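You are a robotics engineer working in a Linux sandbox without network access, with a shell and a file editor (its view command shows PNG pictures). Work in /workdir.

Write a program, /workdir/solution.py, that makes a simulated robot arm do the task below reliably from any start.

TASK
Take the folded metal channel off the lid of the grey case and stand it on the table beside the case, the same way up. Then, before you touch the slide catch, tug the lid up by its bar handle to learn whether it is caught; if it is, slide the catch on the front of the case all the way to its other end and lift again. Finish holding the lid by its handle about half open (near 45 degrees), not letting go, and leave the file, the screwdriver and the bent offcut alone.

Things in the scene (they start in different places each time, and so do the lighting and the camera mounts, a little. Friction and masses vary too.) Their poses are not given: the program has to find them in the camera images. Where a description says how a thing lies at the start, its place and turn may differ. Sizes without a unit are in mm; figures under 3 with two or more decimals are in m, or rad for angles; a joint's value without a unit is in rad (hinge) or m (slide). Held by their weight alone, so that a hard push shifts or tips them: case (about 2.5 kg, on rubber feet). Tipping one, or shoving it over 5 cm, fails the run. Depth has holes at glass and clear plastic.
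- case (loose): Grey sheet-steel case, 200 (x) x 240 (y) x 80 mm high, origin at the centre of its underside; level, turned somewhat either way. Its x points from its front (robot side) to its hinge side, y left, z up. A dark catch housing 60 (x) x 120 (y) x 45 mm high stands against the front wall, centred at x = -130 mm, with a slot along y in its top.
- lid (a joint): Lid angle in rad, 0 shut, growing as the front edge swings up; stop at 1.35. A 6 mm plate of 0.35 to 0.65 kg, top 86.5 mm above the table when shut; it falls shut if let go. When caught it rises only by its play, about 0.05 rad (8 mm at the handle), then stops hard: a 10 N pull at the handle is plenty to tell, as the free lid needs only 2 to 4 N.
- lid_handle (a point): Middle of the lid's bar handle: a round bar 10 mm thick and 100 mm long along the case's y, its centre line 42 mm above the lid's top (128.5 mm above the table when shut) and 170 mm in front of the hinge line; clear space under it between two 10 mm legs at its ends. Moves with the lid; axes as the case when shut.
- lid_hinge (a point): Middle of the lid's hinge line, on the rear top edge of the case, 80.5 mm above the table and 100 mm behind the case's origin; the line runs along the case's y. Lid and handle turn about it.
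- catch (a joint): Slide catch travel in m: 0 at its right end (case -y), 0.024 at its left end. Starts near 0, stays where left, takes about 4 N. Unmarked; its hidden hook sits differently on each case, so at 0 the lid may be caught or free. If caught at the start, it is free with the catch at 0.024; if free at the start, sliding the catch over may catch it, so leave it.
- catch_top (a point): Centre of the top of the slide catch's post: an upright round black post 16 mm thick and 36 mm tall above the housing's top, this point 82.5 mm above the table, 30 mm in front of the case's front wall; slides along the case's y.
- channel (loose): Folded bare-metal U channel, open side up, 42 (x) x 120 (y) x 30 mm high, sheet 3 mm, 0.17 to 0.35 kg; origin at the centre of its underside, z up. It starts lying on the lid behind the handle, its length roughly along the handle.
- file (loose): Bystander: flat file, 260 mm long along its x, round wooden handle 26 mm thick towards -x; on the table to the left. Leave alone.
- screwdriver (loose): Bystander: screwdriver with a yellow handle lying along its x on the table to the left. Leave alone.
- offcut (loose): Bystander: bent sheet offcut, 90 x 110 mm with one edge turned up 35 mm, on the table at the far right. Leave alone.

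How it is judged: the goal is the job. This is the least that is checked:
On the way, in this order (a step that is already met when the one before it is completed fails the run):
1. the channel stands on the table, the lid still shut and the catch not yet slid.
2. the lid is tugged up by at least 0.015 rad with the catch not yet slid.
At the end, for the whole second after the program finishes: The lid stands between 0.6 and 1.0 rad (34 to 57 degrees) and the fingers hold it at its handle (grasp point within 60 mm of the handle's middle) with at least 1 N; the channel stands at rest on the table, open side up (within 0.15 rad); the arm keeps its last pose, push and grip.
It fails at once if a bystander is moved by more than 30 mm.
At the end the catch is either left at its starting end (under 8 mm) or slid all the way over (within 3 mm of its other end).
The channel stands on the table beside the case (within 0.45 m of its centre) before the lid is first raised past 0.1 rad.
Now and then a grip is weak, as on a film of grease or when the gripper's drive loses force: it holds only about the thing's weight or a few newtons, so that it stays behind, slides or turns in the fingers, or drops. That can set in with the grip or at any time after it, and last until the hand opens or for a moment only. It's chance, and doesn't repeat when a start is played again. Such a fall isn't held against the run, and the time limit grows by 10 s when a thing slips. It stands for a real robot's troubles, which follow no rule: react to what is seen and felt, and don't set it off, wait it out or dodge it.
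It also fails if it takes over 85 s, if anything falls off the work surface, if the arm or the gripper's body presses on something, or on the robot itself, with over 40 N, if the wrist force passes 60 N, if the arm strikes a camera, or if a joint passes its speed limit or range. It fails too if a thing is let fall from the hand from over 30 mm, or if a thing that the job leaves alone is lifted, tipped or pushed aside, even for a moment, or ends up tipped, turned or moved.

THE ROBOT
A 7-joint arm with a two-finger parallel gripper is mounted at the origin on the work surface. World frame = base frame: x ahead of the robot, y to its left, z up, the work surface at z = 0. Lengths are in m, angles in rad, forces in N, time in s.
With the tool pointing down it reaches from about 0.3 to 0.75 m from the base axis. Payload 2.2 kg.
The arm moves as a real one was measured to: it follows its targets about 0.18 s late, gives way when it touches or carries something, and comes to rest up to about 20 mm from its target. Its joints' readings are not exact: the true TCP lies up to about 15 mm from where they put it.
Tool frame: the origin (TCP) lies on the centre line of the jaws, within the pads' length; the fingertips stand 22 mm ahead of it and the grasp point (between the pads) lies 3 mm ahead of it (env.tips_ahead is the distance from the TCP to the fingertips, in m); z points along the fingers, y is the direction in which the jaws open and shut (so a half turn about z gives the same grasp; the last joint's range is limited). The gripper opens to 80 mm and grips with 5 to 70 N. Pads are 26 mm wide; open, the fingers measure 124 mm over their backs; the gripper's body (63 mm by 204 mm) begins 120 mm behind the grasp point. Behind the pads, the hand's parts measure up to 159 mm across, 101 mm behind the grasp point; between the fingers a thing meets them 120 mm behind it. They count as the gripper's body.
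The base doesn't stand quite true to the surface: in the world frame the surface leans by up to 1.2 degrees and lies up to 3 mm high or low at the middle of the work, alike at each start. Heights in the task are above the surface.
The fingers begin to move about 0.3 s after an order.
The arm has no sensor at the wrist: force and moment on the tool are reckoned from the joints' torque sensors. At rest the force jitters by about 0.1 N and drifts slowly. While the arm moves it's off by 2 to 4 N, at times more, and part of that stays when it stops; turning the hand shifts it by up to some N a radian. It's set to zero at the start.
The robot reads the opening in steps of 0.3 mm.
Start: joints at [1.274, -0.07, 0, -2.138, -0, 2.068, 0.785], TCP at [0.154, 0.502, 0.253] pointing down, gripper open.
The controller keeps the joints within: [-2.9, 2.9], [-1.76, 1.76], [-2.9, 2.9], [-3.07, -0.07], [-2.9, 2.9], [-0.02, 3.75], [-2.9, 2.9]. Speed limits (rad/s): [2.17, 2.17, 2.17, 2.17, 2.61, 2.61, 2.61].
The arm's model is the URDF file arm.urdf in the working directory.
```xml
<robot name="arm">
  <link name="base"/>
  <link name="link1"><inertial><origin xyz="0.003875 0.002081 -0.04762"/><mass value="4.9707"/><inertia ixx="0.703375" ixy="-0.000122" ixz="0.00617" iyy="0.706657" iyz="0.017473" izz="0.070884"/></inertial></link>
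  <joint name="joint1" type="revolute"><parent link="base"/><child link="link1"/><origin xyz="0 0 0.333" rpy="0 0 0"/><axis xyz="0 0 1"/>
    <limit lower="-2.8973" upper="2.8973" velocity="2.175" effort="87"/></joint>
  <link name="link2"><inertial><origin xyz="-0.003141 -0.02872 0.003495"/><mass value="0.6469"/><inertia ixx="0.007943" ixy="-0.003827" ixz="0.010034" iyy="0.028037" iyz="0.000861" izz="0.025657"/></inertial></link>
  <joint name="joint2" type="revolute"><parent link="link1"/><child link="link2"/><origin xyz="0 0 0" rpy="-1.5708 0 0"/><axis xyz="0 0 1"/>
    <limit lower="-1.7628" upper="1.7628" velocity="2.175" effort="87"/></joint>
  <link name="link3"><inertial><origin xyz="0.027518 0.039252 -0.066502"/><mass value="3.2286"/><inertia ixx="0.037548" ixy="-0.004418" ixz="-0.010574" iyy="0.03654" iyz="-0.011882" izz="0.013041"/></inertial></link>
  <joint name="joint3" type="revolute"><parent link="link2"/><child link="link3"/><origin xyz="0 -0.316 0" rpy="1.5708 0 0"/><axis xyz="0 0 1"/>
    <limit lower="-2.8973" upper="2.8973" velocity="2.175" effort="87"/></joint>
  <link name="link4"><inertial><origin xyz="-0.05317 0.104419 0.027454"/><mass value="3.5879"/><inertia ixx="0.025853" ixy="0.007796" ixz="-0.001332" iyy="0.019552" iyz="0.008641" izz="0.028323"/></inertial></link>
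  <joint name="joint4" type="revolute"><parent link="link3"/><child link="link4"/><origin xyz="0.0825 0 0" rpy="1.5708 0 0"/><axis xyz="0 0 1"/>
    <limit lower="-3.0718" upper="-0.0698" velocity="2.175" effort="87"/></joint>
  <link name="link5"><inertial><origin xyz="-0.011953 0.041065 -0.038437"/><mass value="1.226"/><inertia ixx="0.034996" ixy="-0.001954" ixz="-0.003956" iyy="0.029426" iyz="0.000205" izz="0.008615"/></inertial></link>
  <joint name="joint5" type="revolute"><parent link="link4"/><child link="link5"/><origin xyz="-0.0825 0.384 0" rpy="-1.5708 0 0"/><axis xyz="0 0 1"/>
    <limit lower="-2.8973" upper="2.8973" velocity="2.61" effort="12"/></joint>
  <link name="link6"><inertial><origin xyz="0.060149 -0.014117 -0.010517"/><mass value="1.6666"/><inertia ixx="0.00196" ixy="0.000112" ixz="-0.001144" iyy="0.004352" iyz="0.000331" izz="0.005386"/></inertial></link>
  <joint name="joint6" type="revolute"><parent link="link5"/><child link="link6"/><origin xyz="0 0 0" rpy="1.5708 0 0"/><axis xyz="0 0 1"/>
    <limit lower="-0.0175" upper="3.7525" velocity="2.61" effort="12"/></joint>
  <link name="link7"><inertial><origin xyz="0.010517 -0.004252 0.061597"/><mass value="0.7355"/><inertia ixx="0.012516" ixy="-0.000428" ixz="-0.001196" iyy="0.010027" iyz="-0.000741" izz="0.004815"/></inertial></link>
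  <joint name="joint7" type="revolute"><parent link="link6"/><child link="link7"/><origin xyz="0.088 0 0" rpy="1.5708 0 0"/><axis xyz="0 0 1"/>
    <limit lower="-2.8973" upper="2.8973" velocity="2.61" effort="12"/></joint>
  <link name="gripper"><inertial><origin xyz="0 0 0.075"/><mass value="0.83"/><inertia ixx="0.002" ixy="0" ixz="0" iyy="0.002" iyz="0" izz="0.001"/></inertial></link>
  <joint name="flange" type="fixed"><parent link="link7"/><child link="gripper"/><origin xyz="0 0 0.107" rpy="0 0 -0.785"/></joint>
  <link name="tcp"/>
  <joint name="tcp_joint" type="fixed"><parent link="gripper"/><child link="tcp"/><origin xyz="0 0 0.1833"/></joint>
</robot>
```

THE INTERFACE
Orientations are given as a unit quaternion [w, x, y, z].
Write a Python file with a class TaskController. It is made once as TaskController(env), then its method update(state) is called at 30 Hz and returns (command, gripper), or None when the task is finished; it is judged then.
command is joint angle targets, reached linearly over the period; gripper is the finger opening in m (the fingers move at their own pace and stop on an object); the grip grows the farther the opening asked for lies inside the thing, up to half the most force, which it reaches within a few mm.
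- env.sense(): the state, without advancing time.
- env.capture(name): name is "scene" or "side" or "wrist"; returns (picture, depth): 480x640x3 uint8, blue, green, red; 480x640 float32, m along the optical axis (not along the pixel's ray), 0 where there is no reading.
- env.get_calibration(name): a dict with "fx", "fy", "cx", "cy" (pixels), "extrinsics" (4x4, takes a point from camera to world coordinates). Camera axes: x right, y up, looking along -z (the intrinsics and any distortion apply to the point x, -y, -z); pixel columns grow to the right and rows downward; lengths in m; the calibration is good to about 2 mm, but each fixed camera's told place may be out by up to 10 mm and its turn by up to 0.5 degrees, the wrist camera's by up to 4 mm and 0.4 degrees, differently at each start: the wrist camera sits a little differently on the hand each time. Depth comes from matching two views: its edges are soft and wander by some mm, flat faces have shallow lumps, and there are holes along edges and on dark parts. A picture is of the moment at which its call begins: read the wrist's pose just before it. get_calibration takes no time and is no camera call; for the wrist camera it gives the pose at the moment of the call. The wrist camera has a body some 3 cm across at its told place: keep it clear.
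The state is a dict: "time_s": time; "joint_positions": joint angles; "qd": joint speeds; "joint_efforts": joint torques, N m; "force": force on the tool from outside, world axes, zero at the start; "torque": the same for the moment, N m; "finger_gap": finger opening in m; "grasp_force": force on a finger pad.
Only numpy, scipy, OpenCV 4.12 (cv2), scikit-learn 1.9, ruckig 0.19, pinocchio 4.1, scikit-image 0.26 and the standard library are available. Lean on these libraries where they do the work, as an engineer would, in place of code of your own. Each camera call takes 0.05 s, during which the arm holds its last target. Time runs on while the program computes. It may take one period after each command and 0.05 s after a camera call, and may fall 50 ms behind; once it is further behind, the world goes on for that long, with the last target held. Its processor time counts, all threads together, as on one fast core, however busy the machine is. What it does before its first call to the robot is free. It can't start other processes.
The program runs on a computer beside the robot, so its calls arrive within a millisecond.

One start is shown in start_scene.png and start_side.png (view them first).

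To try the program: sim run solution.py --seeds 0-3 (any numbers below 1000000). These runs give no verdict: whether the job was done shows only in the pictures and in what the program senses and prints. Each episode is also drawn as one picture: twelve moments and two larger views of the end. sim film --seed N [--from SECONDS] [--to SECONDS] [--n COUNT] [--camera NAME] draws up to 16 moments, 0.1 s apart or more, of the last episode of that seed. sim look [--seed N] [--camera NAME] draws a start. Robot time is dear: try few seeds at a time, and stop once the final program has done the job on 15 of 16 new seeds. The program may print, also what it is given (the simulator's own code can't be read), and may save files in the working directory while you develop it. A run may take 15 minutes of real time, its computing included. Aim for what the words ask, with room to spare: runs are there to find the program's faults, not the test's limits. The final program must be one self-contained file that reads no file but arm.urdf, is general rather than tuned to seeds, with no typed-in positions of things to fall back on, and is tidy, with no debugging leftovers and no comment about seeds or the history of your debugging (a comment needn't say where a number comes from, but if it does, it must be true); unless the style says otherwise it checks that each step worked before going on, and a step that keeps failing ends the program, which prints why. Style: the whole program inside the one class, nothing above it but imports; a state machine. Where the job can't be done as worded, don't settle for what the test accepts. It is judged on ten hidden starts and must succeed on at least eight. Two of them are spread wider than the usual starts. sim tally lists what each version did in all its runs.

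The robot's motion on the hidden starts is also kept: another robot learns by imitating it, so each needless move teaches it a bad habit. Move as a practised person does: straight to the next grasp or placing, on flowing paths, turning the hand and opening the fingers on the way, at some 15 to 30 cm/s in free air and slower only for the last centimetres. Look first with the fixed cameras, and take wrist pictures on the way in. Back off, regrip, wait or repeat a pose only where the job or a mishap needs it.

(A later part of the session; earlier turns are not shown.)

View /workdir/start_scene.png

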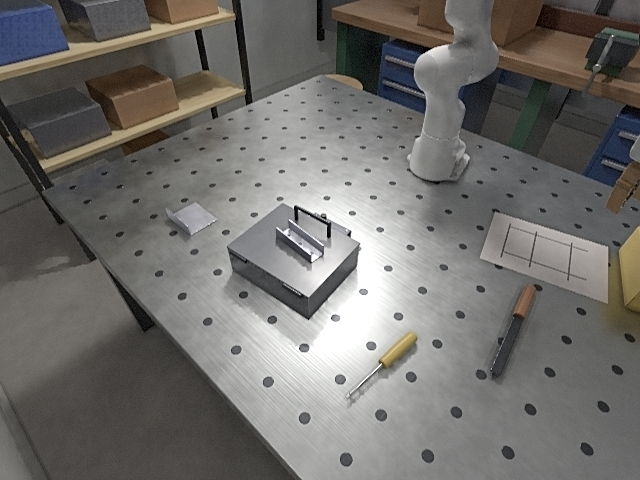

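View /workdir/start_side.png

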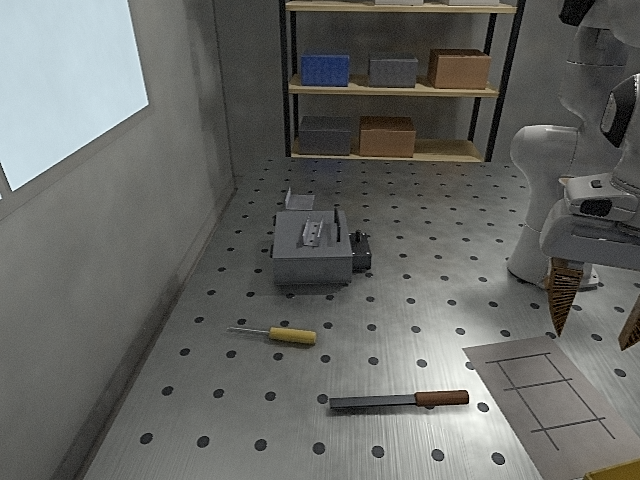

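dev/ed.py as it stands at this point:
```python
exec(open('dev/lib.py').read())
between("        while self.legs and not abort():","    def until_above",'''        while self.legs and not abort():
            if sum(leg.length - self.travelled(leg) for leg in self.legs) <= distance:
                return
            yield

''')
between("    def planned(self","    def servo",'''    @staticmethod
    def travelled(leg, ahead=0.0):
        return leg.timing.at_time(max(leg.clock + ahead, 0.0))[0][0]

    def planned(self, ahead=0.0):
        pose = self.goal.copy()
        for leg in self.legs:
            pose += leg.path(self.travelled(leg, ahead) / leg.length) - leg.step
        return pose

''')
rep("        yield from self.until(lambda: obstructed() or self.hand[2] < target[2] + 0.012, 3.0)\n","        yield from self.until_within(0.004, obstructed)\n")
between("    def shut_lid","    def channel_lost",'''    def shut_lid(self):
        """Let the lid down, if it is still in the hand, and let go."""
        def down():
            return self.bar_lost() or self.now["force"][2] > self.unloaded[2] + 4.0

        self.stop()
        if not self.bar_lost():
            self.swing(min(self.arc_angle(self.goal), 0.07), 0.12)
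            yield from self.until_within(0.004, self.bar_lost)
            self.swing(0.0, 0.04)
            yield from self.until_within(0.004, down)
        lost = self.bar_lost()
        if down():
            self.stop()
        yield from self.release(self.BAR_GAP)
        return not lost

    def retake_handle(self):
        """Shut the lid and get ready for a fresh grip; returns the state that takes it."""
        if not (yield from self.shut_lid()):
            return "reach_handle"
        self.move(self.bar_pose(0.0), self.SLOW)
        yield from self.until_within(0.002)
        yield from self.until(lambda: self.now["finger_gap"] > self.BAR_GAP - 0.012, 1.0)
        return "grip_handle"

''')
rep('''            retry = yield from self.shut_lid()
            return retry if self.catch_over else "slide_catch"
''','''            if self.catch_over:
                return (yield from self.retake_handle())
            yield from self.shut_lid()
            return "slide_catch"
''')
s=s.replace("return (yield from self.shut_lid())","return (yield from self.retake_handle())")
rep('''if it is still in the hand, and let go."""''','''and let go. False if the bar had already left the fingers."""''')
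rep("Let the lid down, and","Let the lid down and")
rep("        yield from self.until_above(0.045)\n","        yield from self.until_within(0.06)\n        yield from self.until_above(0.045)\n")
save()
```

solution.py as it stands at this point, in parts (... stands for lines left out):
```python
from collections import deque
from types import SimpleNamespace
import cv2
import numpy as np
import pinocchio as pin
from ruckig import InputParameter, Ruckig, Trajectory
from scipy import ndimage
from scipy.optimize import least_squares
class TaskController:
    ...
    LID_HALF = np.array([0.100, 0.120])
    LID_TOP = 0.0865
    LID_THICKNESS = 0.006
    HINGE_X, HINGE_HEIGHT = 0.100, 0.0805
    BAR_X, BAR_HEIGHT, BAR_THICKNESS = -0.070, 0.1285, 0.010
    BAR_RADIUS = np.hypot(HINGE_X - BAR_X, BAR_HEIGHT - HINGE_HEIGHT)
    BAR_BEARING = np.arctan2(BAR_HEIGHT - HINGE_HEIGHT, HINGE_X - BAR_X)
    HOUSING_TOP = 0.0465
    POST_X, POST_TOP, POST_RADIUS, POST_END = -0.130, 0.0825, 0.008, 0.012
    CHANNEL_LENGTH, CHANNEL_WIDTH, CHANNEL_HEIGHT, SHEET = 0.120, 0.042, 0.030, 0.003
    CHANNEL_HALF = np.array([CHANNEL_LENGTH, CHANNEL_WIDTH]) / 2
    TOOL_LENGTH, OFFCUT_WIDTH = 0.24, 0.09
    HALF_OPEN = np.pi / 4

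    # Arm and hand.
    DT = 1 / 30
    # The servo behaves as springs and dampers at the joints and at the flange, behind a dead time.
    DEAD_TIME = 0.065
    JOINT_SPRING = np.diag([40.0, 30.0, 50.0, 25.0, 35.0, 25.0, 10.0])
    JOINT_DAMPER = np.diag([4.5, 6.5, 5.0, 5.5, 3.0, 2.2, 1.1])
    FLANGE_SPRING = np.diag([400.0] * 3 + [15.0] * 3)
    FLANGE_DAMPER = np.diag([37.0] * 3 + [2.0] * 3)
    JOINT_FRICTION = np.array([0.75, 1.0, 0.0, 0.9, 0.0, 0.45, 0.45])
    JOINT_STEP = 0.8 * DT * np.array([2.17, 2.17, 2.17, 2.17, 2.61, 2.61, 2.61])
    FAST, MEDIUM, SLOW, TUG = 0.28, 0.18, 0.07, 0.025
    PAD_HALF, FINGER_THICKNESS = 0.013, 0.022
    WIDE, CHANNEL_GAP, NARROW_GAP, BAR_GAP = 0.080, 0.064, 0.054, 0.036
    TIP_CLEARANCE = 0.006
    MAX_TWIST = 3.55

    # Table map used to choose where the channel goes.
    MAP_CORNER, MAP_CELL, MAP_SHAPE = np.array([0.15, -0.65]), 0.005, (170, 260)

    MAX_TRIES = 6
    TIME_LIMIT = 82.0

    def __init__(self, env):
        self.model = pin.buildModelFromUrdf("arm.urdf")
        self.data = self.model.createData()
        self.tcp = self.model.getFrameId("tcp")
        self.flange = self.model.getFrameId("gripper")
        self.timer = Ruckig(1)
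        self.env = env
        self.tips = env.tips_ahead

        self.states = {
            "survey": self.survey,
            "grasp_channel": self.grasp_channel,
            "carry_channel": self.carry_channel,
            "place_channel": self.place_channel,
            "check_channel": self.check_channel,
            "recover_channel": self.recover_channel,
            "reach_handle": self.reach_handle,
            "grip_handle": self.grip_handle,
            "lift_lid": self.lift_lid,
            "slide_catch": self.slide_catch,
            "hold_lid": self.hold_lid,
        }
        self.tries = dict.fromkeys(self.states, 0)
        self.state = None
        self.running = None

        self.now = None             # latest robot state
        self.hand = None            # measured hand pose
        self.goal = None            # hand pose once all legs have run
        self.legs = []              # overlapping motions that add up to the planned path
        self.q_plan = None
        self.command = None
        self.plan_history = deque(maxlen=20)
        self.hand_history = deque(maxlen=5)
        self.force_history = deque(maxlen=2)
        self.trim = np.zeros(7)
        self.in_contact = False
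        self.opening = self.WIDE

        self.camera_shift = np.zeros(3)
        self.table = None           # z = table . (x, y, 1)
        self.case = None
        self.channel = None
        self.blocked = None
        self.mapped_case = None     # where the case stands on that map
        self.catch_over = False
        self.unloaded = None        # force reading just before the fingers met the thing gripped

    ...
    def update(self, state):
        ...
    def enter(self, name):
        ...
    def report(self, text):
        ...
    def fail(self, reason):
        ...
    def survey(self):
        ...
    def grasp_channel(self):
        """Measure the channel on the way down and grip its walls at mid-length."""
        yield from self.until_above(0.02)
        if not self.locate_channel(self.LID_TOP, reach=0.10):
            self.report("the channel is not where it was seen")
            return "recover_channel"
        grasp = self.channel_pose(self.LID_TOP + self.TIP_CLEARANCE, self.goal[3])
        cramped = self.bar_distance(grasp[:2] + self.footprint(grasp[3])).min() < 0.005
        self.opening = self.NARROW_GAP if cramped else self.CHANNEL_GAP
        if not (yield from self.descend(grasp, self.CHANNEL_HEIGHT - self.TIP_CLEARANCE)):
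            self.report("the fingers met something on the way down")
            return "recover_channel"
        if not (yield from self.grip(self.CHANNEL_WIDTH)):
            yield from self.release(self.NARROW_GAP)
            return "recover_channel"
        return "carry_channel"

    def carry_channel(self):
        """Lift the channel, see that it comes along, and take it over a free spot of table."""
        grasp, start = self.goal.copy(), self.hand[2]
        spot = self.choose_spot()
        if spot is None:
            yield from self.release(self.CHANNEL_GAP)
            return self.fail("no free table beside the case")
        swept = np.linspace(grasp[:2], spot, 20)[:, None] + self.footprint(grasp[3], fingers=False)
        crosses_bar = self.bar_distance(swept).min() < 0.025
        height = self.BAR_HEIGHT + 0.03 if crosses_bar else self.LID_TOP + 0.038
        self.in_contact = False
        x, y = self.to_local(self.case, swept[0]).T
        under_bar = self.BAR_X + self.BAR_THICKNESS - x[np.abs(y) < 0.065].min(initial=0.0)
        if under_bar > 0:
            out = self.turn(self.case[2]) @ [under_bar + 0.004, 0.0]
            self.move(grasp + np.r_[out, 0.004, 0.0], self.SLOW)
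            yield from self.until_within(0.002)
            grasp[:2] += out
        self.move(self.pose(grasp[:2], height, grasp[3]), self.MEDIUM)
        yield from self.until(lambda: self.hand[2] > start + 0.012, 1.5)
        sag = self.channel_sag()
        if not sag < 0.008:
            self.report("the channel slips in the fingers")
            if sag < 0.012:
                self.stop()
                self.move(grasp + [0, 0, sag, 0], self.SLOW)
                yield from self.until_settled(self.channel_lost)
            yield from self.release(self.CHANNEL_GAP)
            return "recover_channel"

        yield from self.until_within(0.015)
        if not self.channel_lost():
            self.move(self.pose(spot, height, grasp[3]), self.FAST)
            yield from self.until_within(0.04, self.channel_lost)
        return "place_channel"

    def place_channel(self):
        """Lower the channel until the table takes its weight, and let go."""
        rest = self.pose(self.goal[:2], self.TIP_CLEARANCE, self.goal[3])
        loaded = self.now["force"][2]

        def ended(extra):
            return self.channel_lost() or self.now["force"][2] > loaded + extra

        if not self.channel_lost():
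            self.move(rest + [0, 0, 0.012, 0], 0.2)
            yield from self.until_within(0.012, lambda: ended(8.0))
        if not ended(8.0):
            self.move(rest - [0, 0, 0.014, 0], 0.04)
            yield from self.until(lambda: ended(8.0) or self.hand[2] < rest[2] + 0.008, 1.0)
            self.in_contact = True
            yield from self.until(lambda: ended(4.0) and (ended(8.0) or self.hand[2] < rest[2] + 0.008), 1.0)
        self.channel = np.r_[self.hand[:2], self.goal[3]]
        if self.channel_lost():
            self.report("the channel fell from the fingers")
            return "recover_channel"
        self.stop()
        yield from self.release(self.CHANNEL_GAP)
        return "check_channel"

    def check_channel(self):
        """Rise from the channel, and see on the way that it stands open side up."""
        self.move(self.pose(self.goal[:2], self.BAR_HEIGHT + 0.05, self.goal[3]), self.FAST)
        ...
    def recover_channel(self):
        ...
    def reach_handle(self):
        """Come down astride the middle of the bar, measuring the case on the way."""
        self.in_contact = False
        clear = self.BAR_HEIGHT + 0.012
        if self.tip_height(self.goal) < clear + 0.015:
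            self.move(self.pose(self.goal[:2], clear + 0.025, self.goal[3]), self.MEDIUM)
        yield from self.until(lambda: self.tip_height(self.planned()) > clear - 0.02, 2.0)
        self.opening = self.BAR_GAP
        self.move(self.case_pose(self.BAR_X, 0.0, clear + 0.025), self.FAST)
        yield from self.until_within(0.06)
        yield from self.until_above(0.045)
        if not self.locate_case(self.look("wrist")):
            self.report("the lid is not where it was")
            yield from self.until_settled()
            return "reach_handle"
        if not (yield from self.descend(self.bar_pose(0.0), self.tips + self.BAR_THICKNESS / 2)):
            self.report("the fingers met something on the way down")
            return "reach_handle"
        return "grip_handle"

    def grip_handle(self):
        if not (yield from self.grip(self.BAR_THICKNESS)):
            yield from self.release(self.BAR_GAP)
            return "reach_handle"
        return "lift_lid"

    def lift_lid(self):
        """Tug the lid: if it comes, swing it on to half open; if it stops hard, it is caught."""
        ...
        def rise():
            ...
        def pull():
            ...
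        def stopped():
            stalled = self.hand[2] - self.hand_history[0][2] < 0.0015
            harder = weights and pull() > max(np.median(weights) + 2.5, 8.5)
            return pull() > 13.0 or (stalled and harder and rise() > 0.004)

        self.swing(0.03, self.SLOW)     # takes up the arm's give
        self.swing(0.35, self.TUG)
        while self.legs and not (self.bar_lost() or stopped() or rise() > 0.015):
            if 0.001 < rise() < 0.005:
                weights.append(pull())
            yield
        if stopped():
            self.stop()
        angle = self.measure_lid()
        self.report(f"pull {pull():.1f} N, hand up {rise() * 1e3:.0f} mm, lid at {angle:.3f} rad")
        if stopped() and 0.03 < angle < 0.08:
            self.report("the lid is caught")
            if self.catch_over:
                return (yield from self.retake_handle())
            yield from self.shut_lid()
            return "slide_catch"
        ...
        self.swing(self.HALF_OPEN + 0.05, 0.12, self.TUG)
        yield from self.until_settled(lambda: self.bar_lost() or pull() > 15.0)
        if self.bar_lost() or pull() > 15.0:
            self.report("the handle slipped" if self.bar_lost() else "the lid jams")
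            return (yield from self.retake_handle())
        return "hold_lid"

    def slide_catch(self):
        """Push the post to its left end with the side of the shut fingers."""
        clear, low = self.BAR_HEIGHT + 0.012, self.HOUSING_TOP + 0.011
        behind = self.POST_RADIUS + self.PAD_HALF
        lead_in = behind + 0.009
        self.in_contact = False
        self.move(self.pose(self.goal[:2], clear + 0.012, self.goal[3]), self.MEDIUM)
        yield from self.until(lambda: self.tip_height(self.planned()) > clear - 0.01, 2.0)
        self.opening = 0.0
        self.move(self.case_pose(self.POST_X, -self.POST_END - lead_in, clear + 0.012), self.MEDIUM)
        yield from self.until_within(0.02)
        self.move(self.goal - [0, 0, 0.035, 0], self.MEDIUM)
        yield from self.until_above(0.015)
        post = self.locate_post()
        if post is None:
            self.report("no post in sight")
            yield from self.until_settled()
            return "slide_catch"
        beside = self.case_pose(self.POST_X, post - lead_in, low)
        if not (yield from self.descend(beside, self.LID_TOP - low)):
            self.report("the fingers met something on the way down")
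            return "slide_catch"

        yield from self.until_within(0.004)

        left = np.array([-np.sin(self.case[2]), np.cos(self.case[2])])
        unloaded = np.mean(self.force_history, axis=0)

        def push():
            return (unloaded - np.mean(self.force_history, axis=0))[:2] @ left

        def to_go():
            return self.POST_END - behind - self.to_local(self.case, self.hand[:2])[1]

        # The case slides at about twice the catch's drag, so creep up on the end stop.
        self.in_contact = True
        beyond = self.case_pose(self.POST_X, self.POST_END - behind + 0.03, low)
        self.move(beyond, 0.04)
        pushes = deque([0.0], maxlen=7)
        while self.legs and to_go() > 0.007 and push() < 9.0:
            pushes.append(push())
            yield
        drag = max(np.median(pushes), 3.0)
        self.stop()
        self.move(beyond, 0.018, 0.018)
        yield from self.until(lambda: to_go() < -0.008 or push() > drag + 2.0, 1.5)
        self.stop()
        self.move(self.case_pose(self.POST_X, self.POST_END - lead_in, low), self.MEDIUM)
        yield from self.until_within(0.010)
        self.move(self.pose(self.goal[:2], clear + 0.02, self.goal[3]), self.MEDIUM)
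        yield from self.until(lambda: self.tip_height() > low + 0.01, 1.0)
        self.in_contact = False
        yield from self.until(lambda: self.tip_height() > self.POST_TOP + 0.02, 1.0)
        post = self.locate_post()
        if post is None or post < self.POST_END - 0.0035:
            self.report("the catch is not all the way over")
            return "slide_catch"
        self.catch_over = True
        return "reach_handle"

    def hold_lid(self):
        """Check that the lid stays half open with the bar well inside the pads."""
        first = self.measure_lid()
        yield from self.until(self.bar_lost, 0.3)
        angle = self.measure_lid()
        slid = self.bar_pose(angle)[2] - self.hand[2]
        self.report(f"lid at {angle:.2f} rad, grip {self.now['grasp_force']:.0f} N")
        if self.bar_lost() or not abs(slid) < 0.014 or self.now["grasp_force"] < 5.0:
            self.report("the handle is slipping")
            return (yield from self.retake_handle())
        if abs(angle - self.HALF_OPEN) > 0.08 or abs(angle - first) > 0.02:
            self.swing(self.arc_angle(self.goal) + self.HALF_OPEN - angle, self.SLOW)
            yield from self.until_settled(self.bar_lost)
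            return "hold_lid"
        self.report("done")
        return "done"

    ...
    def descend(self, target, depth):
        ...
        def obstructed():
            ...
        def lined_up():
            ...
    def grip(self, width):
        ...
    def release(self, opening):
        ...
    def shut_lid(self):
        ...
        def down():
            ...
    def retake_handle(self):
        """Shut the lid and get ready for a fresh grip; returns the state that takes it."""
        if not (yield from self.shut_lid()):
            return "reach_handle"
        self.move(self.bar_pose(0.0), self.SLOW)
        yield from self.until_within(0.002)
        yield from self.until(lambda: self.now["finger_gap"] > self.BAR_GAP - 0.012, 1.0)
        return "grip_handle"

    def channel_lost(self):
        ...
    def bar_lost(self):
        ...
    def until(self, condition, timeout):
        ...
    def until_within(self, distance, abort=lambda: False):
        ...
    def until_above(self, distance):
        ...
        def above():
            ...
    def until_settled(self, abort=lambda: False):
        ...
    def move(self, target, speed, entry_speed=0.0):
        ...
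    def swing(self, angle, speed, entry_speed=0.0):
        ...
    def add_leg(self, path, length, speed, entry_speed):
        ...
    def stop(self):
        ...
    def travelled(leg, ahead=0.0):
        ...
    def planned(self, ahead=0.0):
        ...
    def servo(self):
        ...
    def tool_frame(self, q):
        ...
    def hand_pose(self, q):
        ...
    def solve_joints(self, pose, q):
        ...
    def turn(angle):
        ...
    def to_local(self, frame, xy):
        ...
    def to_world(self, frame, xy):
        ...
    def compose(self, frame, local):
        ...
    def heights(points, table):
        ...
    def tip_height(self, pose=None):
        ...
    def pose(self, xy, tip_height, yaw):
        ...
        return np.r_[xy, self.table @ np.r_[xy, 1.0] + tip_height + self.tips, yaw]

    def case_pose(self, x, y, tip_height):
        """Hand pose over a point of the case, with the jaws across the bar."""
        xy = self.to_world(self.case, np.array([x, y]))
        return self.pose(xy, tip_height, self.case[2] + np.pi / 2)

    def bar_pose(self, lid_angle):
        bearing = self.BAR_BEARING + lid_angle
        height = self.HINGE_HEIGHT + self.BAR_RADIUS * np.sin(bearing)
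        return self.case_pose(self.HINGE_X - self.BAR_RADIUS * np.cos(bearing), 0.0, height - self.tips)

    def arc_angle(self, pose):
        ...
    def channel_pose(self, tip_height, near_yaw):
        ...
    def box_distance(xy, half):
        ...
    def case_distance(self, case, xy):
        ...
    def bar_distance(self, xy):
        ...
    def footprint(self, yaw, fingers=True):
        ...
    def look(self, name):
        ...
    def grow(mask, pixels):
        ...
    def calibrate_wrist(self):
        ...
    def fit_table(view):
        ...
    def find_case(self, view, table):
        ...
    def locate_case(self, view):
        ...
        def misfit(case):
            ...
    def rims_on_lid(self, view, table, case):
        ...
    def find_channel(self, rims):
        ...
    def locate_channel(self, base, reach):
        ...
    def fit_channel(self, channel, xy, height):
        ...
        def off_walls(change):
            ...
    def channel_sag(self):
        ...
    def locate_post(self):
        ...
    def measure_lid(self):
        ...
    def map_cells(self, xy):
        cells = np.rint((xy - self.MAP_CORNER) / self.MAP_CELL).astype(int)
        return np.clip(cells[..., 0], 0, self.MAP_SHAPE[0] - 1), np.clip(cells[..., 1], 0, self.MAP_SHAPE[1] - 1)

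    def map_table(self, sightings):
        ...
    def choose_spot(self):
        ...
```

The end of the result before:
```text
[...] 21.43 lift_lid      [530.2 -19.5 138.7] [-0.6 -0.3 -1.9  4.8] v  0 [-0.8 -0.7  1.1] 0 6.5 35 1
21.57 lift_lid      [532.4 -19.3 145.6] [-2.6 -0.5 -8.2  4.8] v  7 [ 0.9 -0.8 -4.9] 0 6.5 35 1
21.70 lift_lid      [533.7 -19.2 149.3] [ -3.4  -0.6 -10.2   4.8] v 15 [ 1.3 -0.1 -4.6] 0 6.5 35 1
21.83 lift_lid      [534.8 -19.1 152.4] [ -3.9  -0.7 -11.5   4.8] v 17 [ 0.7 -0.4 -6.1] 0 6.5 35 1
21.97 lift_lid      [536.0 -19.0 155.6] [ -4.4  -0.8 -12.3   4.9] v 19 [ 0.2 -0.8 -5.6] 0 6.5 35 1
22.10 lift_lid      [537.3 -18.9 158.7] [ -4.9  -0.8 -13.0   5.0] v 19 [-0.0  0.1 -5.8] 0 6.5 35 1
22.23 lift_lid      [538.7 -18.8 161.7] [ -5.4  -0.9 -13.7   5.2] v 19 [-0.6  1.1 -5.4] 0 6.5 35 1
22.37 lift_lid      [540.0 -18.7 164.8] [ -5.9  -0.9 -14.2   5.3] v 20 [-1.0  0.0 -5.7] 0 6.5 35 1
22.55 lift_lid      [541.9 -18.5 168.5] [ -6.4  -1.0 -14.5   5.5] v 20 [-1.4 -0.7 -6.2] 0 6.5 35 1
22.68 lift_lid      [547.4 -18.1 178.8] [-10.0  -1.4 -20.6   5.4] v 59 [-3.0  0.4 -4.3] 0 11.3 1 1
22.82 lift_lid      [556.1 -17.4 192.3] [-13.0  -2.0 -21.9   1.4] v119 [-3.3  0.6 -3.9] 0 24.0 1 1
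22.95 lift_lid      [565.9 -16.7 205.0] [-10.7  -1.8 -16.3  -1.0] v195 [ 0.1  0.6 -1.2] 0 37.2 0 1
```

```bash
cd /workdir; cat > dev/ed.py <<'E'
exec(open('dev/lib.py').read())
between("            if sag < 0.012:",'            return "recover_channel"','''            self.stop()
            self.move(grasp + [0, 0, min(sag, 0.012), 0], self.SLOW)
            yield from self.until_settled(self.channel_lost)
            if not self.channel_lost():
                yield from self.release(self.CHANNEL_GAP)
''')
rep("        if not sag < 0.008:","        if sag > 0.008:")
between("        def ended(extra)","        self.channel = np.r_[self.hand",'''        def near():
            return self.hand[2] < rest[2] + 0.008

        def ended():
            return self.channel_lost() or self.now["force"][2] > loaded + (4.0 if near() else 8.0)

        if not ended():
            self.move(rest + [0, 0, 0.012, 0], 0.2)
            yield from self.until_within(0.012, ended)
        if not ended():
            self.move(rest - [0, 0, 0.014, 0], 0.04)
            yield from self.until(lambda: ended() or near(), 1.0)
            self.in_contact = True
            yield from self.until(ended, 1.0)
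''')
rep('''        self.stop()
        yield from self.release(self.CHANNEL_GAP)
        return "check_channel"''','''        self.stop()
        if self.tip_height() > self.CHANNEL_HEIGHT + self.TIP_CLEARANCE:
            self.report("the channel met something above the table")
            self.move(np.r_[rest[:2], self.hand[2] + 0.01, rest[3]], self.SLOW)
            yield from self.until_settled(self.channel_lost)
            return "place_channel"
        yield from self.release(self.CHANNEL_GAP)
        return "check_channel"''')
between("    def slide_catch","    def hold_lid",'''    def reach_catch(self):
        """Shut the fingers and bring them down to the right of the post, measuring it on the way."""
        self.in_contact = False
        self.move(self.pose(self.goal[:2], self.OVER_BAR + 0.012, self.goal[3]), self.MEDIUM)
        yield from self.until(lambda: self.tip_height(self.planned()) > self.OVER_BAR - 0.01, 2.0)
        self.opening = 0.0
        self.move(self.post_pose(-self.POST_END - self.LEAD_IN, self.OVER_BAR + 0.012), self.MEDIUM)
        yield from self.until_within(0.02)
        self.move(self.goal - [0, 0, 0.035, 0], self.MEDIUM)
        yield from self.until_above(0.015)
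        post = self.locate_post()
        if post is None:
            self.report("no post in sight")
            yield from self.until_settled()
            return "reach_catch"
        beside = self.post_pose(post - self.LEAD_IN, self.PUSH_HEIGHT)
        if not (yield from self.descend(beside, self.LID_TOP - self.PUSH_HEIGHT)):
            self.report("the fingers met something on the way down")
            return "reach_catch"
        return "slide_catch"

    def slide_catch(self):
        """Push the post to its left end with the side of the fingers, and check it on the way up."""
        left = self.turn(self.case[2])[:, 1]
        end = self.post_pose(self.POST_END, self.PUSH_HEIGHT)
        beyond = self.post_pose(self.POST_END + 0.03, self.PUSH_HEIGHT)
        unloaded = np.mean(self.force_history, axis=0)

        def push():
            return (unloaded - np.mean(self.force_history, axis=0))[:2] @ left

        def to_go():
            return (end - self.hand)[:2] @ left

        # A push not much harder than the catch's drag slides the case, so creep up on the end stop.
        self.in_contact = True
        self.move(beyond, 0.04)
        pushes = deque([0.0], maxlen=7)
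        while self.legs and to_go() > 0.007 and push() < 9.0:
            pushes.append(push())
            yield
        drag = max(np.median(pushes), 3.0)
        self.stop()
        self.move(beyond, self.CREEP, self.CREEP)
        yield from self.until(lambda: to_go() < -0.008 or push() > drag + 2.0, 1.5)
        self.stop()

        self.move(self.post_pose(self.POST_END - self.LEAD_IN, self.PUSH_HEIGHT), self.MEDIUM)
        yield from self.until_within(0.010)
        self.move(self.pose(self.goal[:2], self.OVER_BAR + 0.02, self.goal[3]), self.MEDIUM)
        yield from self.until(lambda: self.tip_height() > self.POST_TOP + 0.02, 1.5)
        post = self.locate_post()
        if post is None or post < self.POST_END - 0.0035:
            self.report("the catch is not all the way over")
            return "reach_catch"
        self.report(f"the catch is over, its post {post * 1e3:.1f} mm left of the middle")
        self.catch_over = True
        return "reach_handle"

''')
rep('''            yield from self.shut_lid()
            return "slide_catch"''','''            yield from self.shut_lid()
            return "reach_catch"''')
rep('''            "slide_catch":''','''            "reach_catch": self.reach_catch,
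            "slide_catch":''')
rep("        clear = self.BAR_HEIGHT + 0.012\n","")
s=s.replace("clear + 0.0","self.OVER_BAR + 0.0").replace("> clear - 0.02","> self.OVER_BAR - 0.02")
rep('''    def bar_pose(''','''    def post_pose(self, post_y, tip_height):
        """Hand pose at which the side of the fingers meets a post standing at this y of the case."""
        return self.case_pose(self.POST_X, post_y - self.POST_RADIUS - self.PAD_HALF, tip_height)

    def bar_pose(''')
between("    # Arm and hand.","    # Table map",'''    # The arm's servo, modelled as springs and dampers at the joints and the flange, behind a dead time.
    DT = 1 / 30
    DEAD_TIME = 0.065
    JOINT_SPRING = np.diag([40.0, 30.0, 50.0, 25.0, 35.0, 25.0, 10.0])
    JOINT_DAMPER = np.diag([4.5, 6.5, 5.0, 5.5, 3.0, 2.2, 1.1])
    FLANGE_SPRING = np.diag([400.0] * 3 + [15.0] * 3)
    FLANGE_DAMPER = np.diag([37.0] * 3 + [2.0] * 3)
    JOINT_FRICTION = np.array([0.75, 1.0, 0.0, 0.9, 0.0, 0.45, 0.45])
    JOINT_STEP = 0.8 * DT * np.array([2.17, 2.17, 2.17, 2.17, 2.61, 2.61, 2.61])
    MAX_TWIST = 3.55    # largest yaw of the hand, from the arm's bearing, that the last joint allows

    # The hand: speeds, finger sizes, openings, fingertip heights and clearances.
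    FAST, MEDIUM, SLOW, TUG, CREEP = 0.28, 0.18, 0.07, 0.025, 0.018
    PAD_HALF, FINGER_THICKNESS = 0.013, 0.022
    WIDE, CHANNEL_GAP, NARROW_GAP, BAR_GAP = 0.080, 0.064, 0.054, 0.036
    OVER_BAR, PUSH_HEIGHT = BAR_HEIGHT + 0.012, HOUSING_TOP + 0.011
    TIP_CLEARANCE, LEAD_IN = 0.006, 0.009

''')
rep("        self.trim = np.zeros(7)\n        self.in_contact = False\n","        self.trim = np.zeros(7)     # learnt joint offsets against sag\n        self.in_contact = False     # while True, the trim is frozen and the arm gives way\n")
rep("    def grip_handle(self):\n",'    def grip_handle(self):\n        """Close the fingers on the bar."""\n')
rep("        return np.clip(cells[..., 0], 0, self.MAP_SHAPE[0] - 1), np.clip(cells[..., 1], 0, self.MAP_SHAPE[1] - 1)","        cells = np.clip(cells, 0, np.array(self.MAP_SHAPE) - 1)\n        return cells[..., 0], cells[..., 1]")
rep('''        self.report("done")\n''','')
save()
E
python dev/ed.py; awk 'length>110{print FNR}' solution.py; grep -n "clear\b" solution.py
cat > dev/ends.py <<'E'
import cv2,glob,numpy as np,os,sys
f=[sorted(glob.glob('/workdir/pics/film_*_%s.png'%s),key=os.path.getmtime)[-1] for s in sys.argv[1:]]
o=[]
for x,s in zip(f,sys.argv[1:]):
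    i=cv2.resize(cv2.imread(x)[675:],None,fx=.75,fy=.75);cv2.putText(i,s,(5,40),0,1,(0,255,255),2);o.append(i)
h=len(o)//2;cv2.imwrite('/workdir/pics/a.png',np.hstack([np.vstack(o[:h]),np.vstack(o[h:])]))
E
sim run solution.py --seeds 100-107 | grep -v "drawn\|printed"; python dev/ends.py 100 101 102 103 104 105 106 107
```

View /workdir/pics/a.png

```text
946:        """Near place where the channel and the open fingers keep clear of everything, or None."""
seed 100: ran (15.4 s)
  peaks (forces smoothed over 0.04 s; joint_speed as a share of its limit): {'wrist_N': 8.53, 'joint_speed': 0.65}
      8.4 s  check_channel: the channel stands on the table
     12.2 s  lift_lid: pull 5.0 N, hand up 15 mm, lid at 0.091 rad
     14.1 s  hold_lid: lid at 0.78 rad, grip 35 N
seed 101: ran (14.6 s)
  peaks (forces smoothed over 0.04 s; joint_speed as a share of its limit): {'wrist_N': 6.17, 'joint_speed': 0.47}
      7.8 s  check_channel: the channel stands on the table
     11.4 s  lift_lid: pull 4.1 N, hand up 16 mm, lid at 0.086 rad
     13.2 s  hold_lid: lid at 0.79 rad, grip 35 N
seed 102: ran (14.77 s)
  peaks (forces smoothed over 0.04 s; joint_speed as a share of its limit): {'wrist_N': 5.96, 'joint_speed': 0.66}
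      7.8 s  check_channel: the channel stands on the table
     11.6 s  lift_lid: pull 6.1 N, hand up 15 mm, lid at 0.093 rad
     13.4 s  hold_lid: lid at 0.78 rad, grip 35 N
seed 103: ran (22.8 s)
  peaks (forces smoothed over 0.04 s; joint_speed as a share of its limit): {'wrist_N': 10.72, 'joint_speed': 0.41}
      7.9 s  check_channel: the channel stands on the table
     11.3 s  lift_lid: pull 12.0 N, hand up 8 mm, lid at 0.046 rad
     11.3 s  lift_lid: the lid is caught
     16.6 s  slide_catch: the catch is over, its post 11.5 mm left of the middle
     19.6 s  lift_lid: pull 6.7 N, hand up 15 mm, lid at 0.088 rad
     21.4 s  hold_lid: lid at 0.77 rad, grip 35 N
seed 104: ran (14.57 s)
  peaks (forces smoothed over 0.04 s; joint_speed as a share of its limit): {'wrist_N': 6.43, 'joint_speed': 0.5}
      7.8 s  check_channel: the channel stands on the table
     11.4 s  lift_lid: pull 6.2 N, hand up 15 mm, lid at 0.082 rad
     13.2 s  hold_lid: lid at 0.77 rad, grip 35 N
seed 105: ran (14.83 s)
  peaks (forces smoothed over 0.04 s; joint_speed as a share of its limit): {'wrist_N': 6.1, 'joint_speed': 0.35}
      8.1 s  check_channel: the channel stands on the table
     11.7 s  lift_lid: pull 6.2 N, hand up 16 mm, lid at 0.089 rad
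     13.5 s  hold_lid: lid at 0.77 rad, grip 35 N
seed 106: ran (22.83 s)
  peaks (forces smoothed over 0.04 s; joint_speed as a share of its limit): {'wrist_N': 9.77, 'joint_speed': 0.37}
      8.4 s  check_channel: the channel stands on the table
     11.7 s  lift_lid: pull 11.2 N, hand up 8 mm, lid at 0.047 rad
     11.7 s  lift_lid: the lid is caught
     16.6 s  slide_catch: the catch is over, its post 11.1 mm left of the middle
     19.7 s  lift_lid: pull 6.0 N, hand up 16 mm, lid at 0.093 rad
     21.5 s  hold_lid: lid at 0.77 rad, grip 35 N
seed 107: ran (22.5 s)
  peaks (forces smoothed over 0.04 s; joint_speed as a share of its limit): {'wrist_N': 10.16, 'joint_speed': 0.38}
      8.2 s  check_channel: the channel stands on the table
     11.5 s  lift_lid: pull 11.0 N, hand up 8 mm, lid at 0.040 rad
     11.5 s  lift_lid: the lid is caught
     16.3 s  slide_catch: the catch is over, its post 12.5 mm left of the middle
     19.4 s  lift_lid: pull 4.6 N, hand up 15 mm, lid at 0.086 rad
     21.1 s  hold_lid: lid at 0.77 rad, grip 35 N
8 run
```

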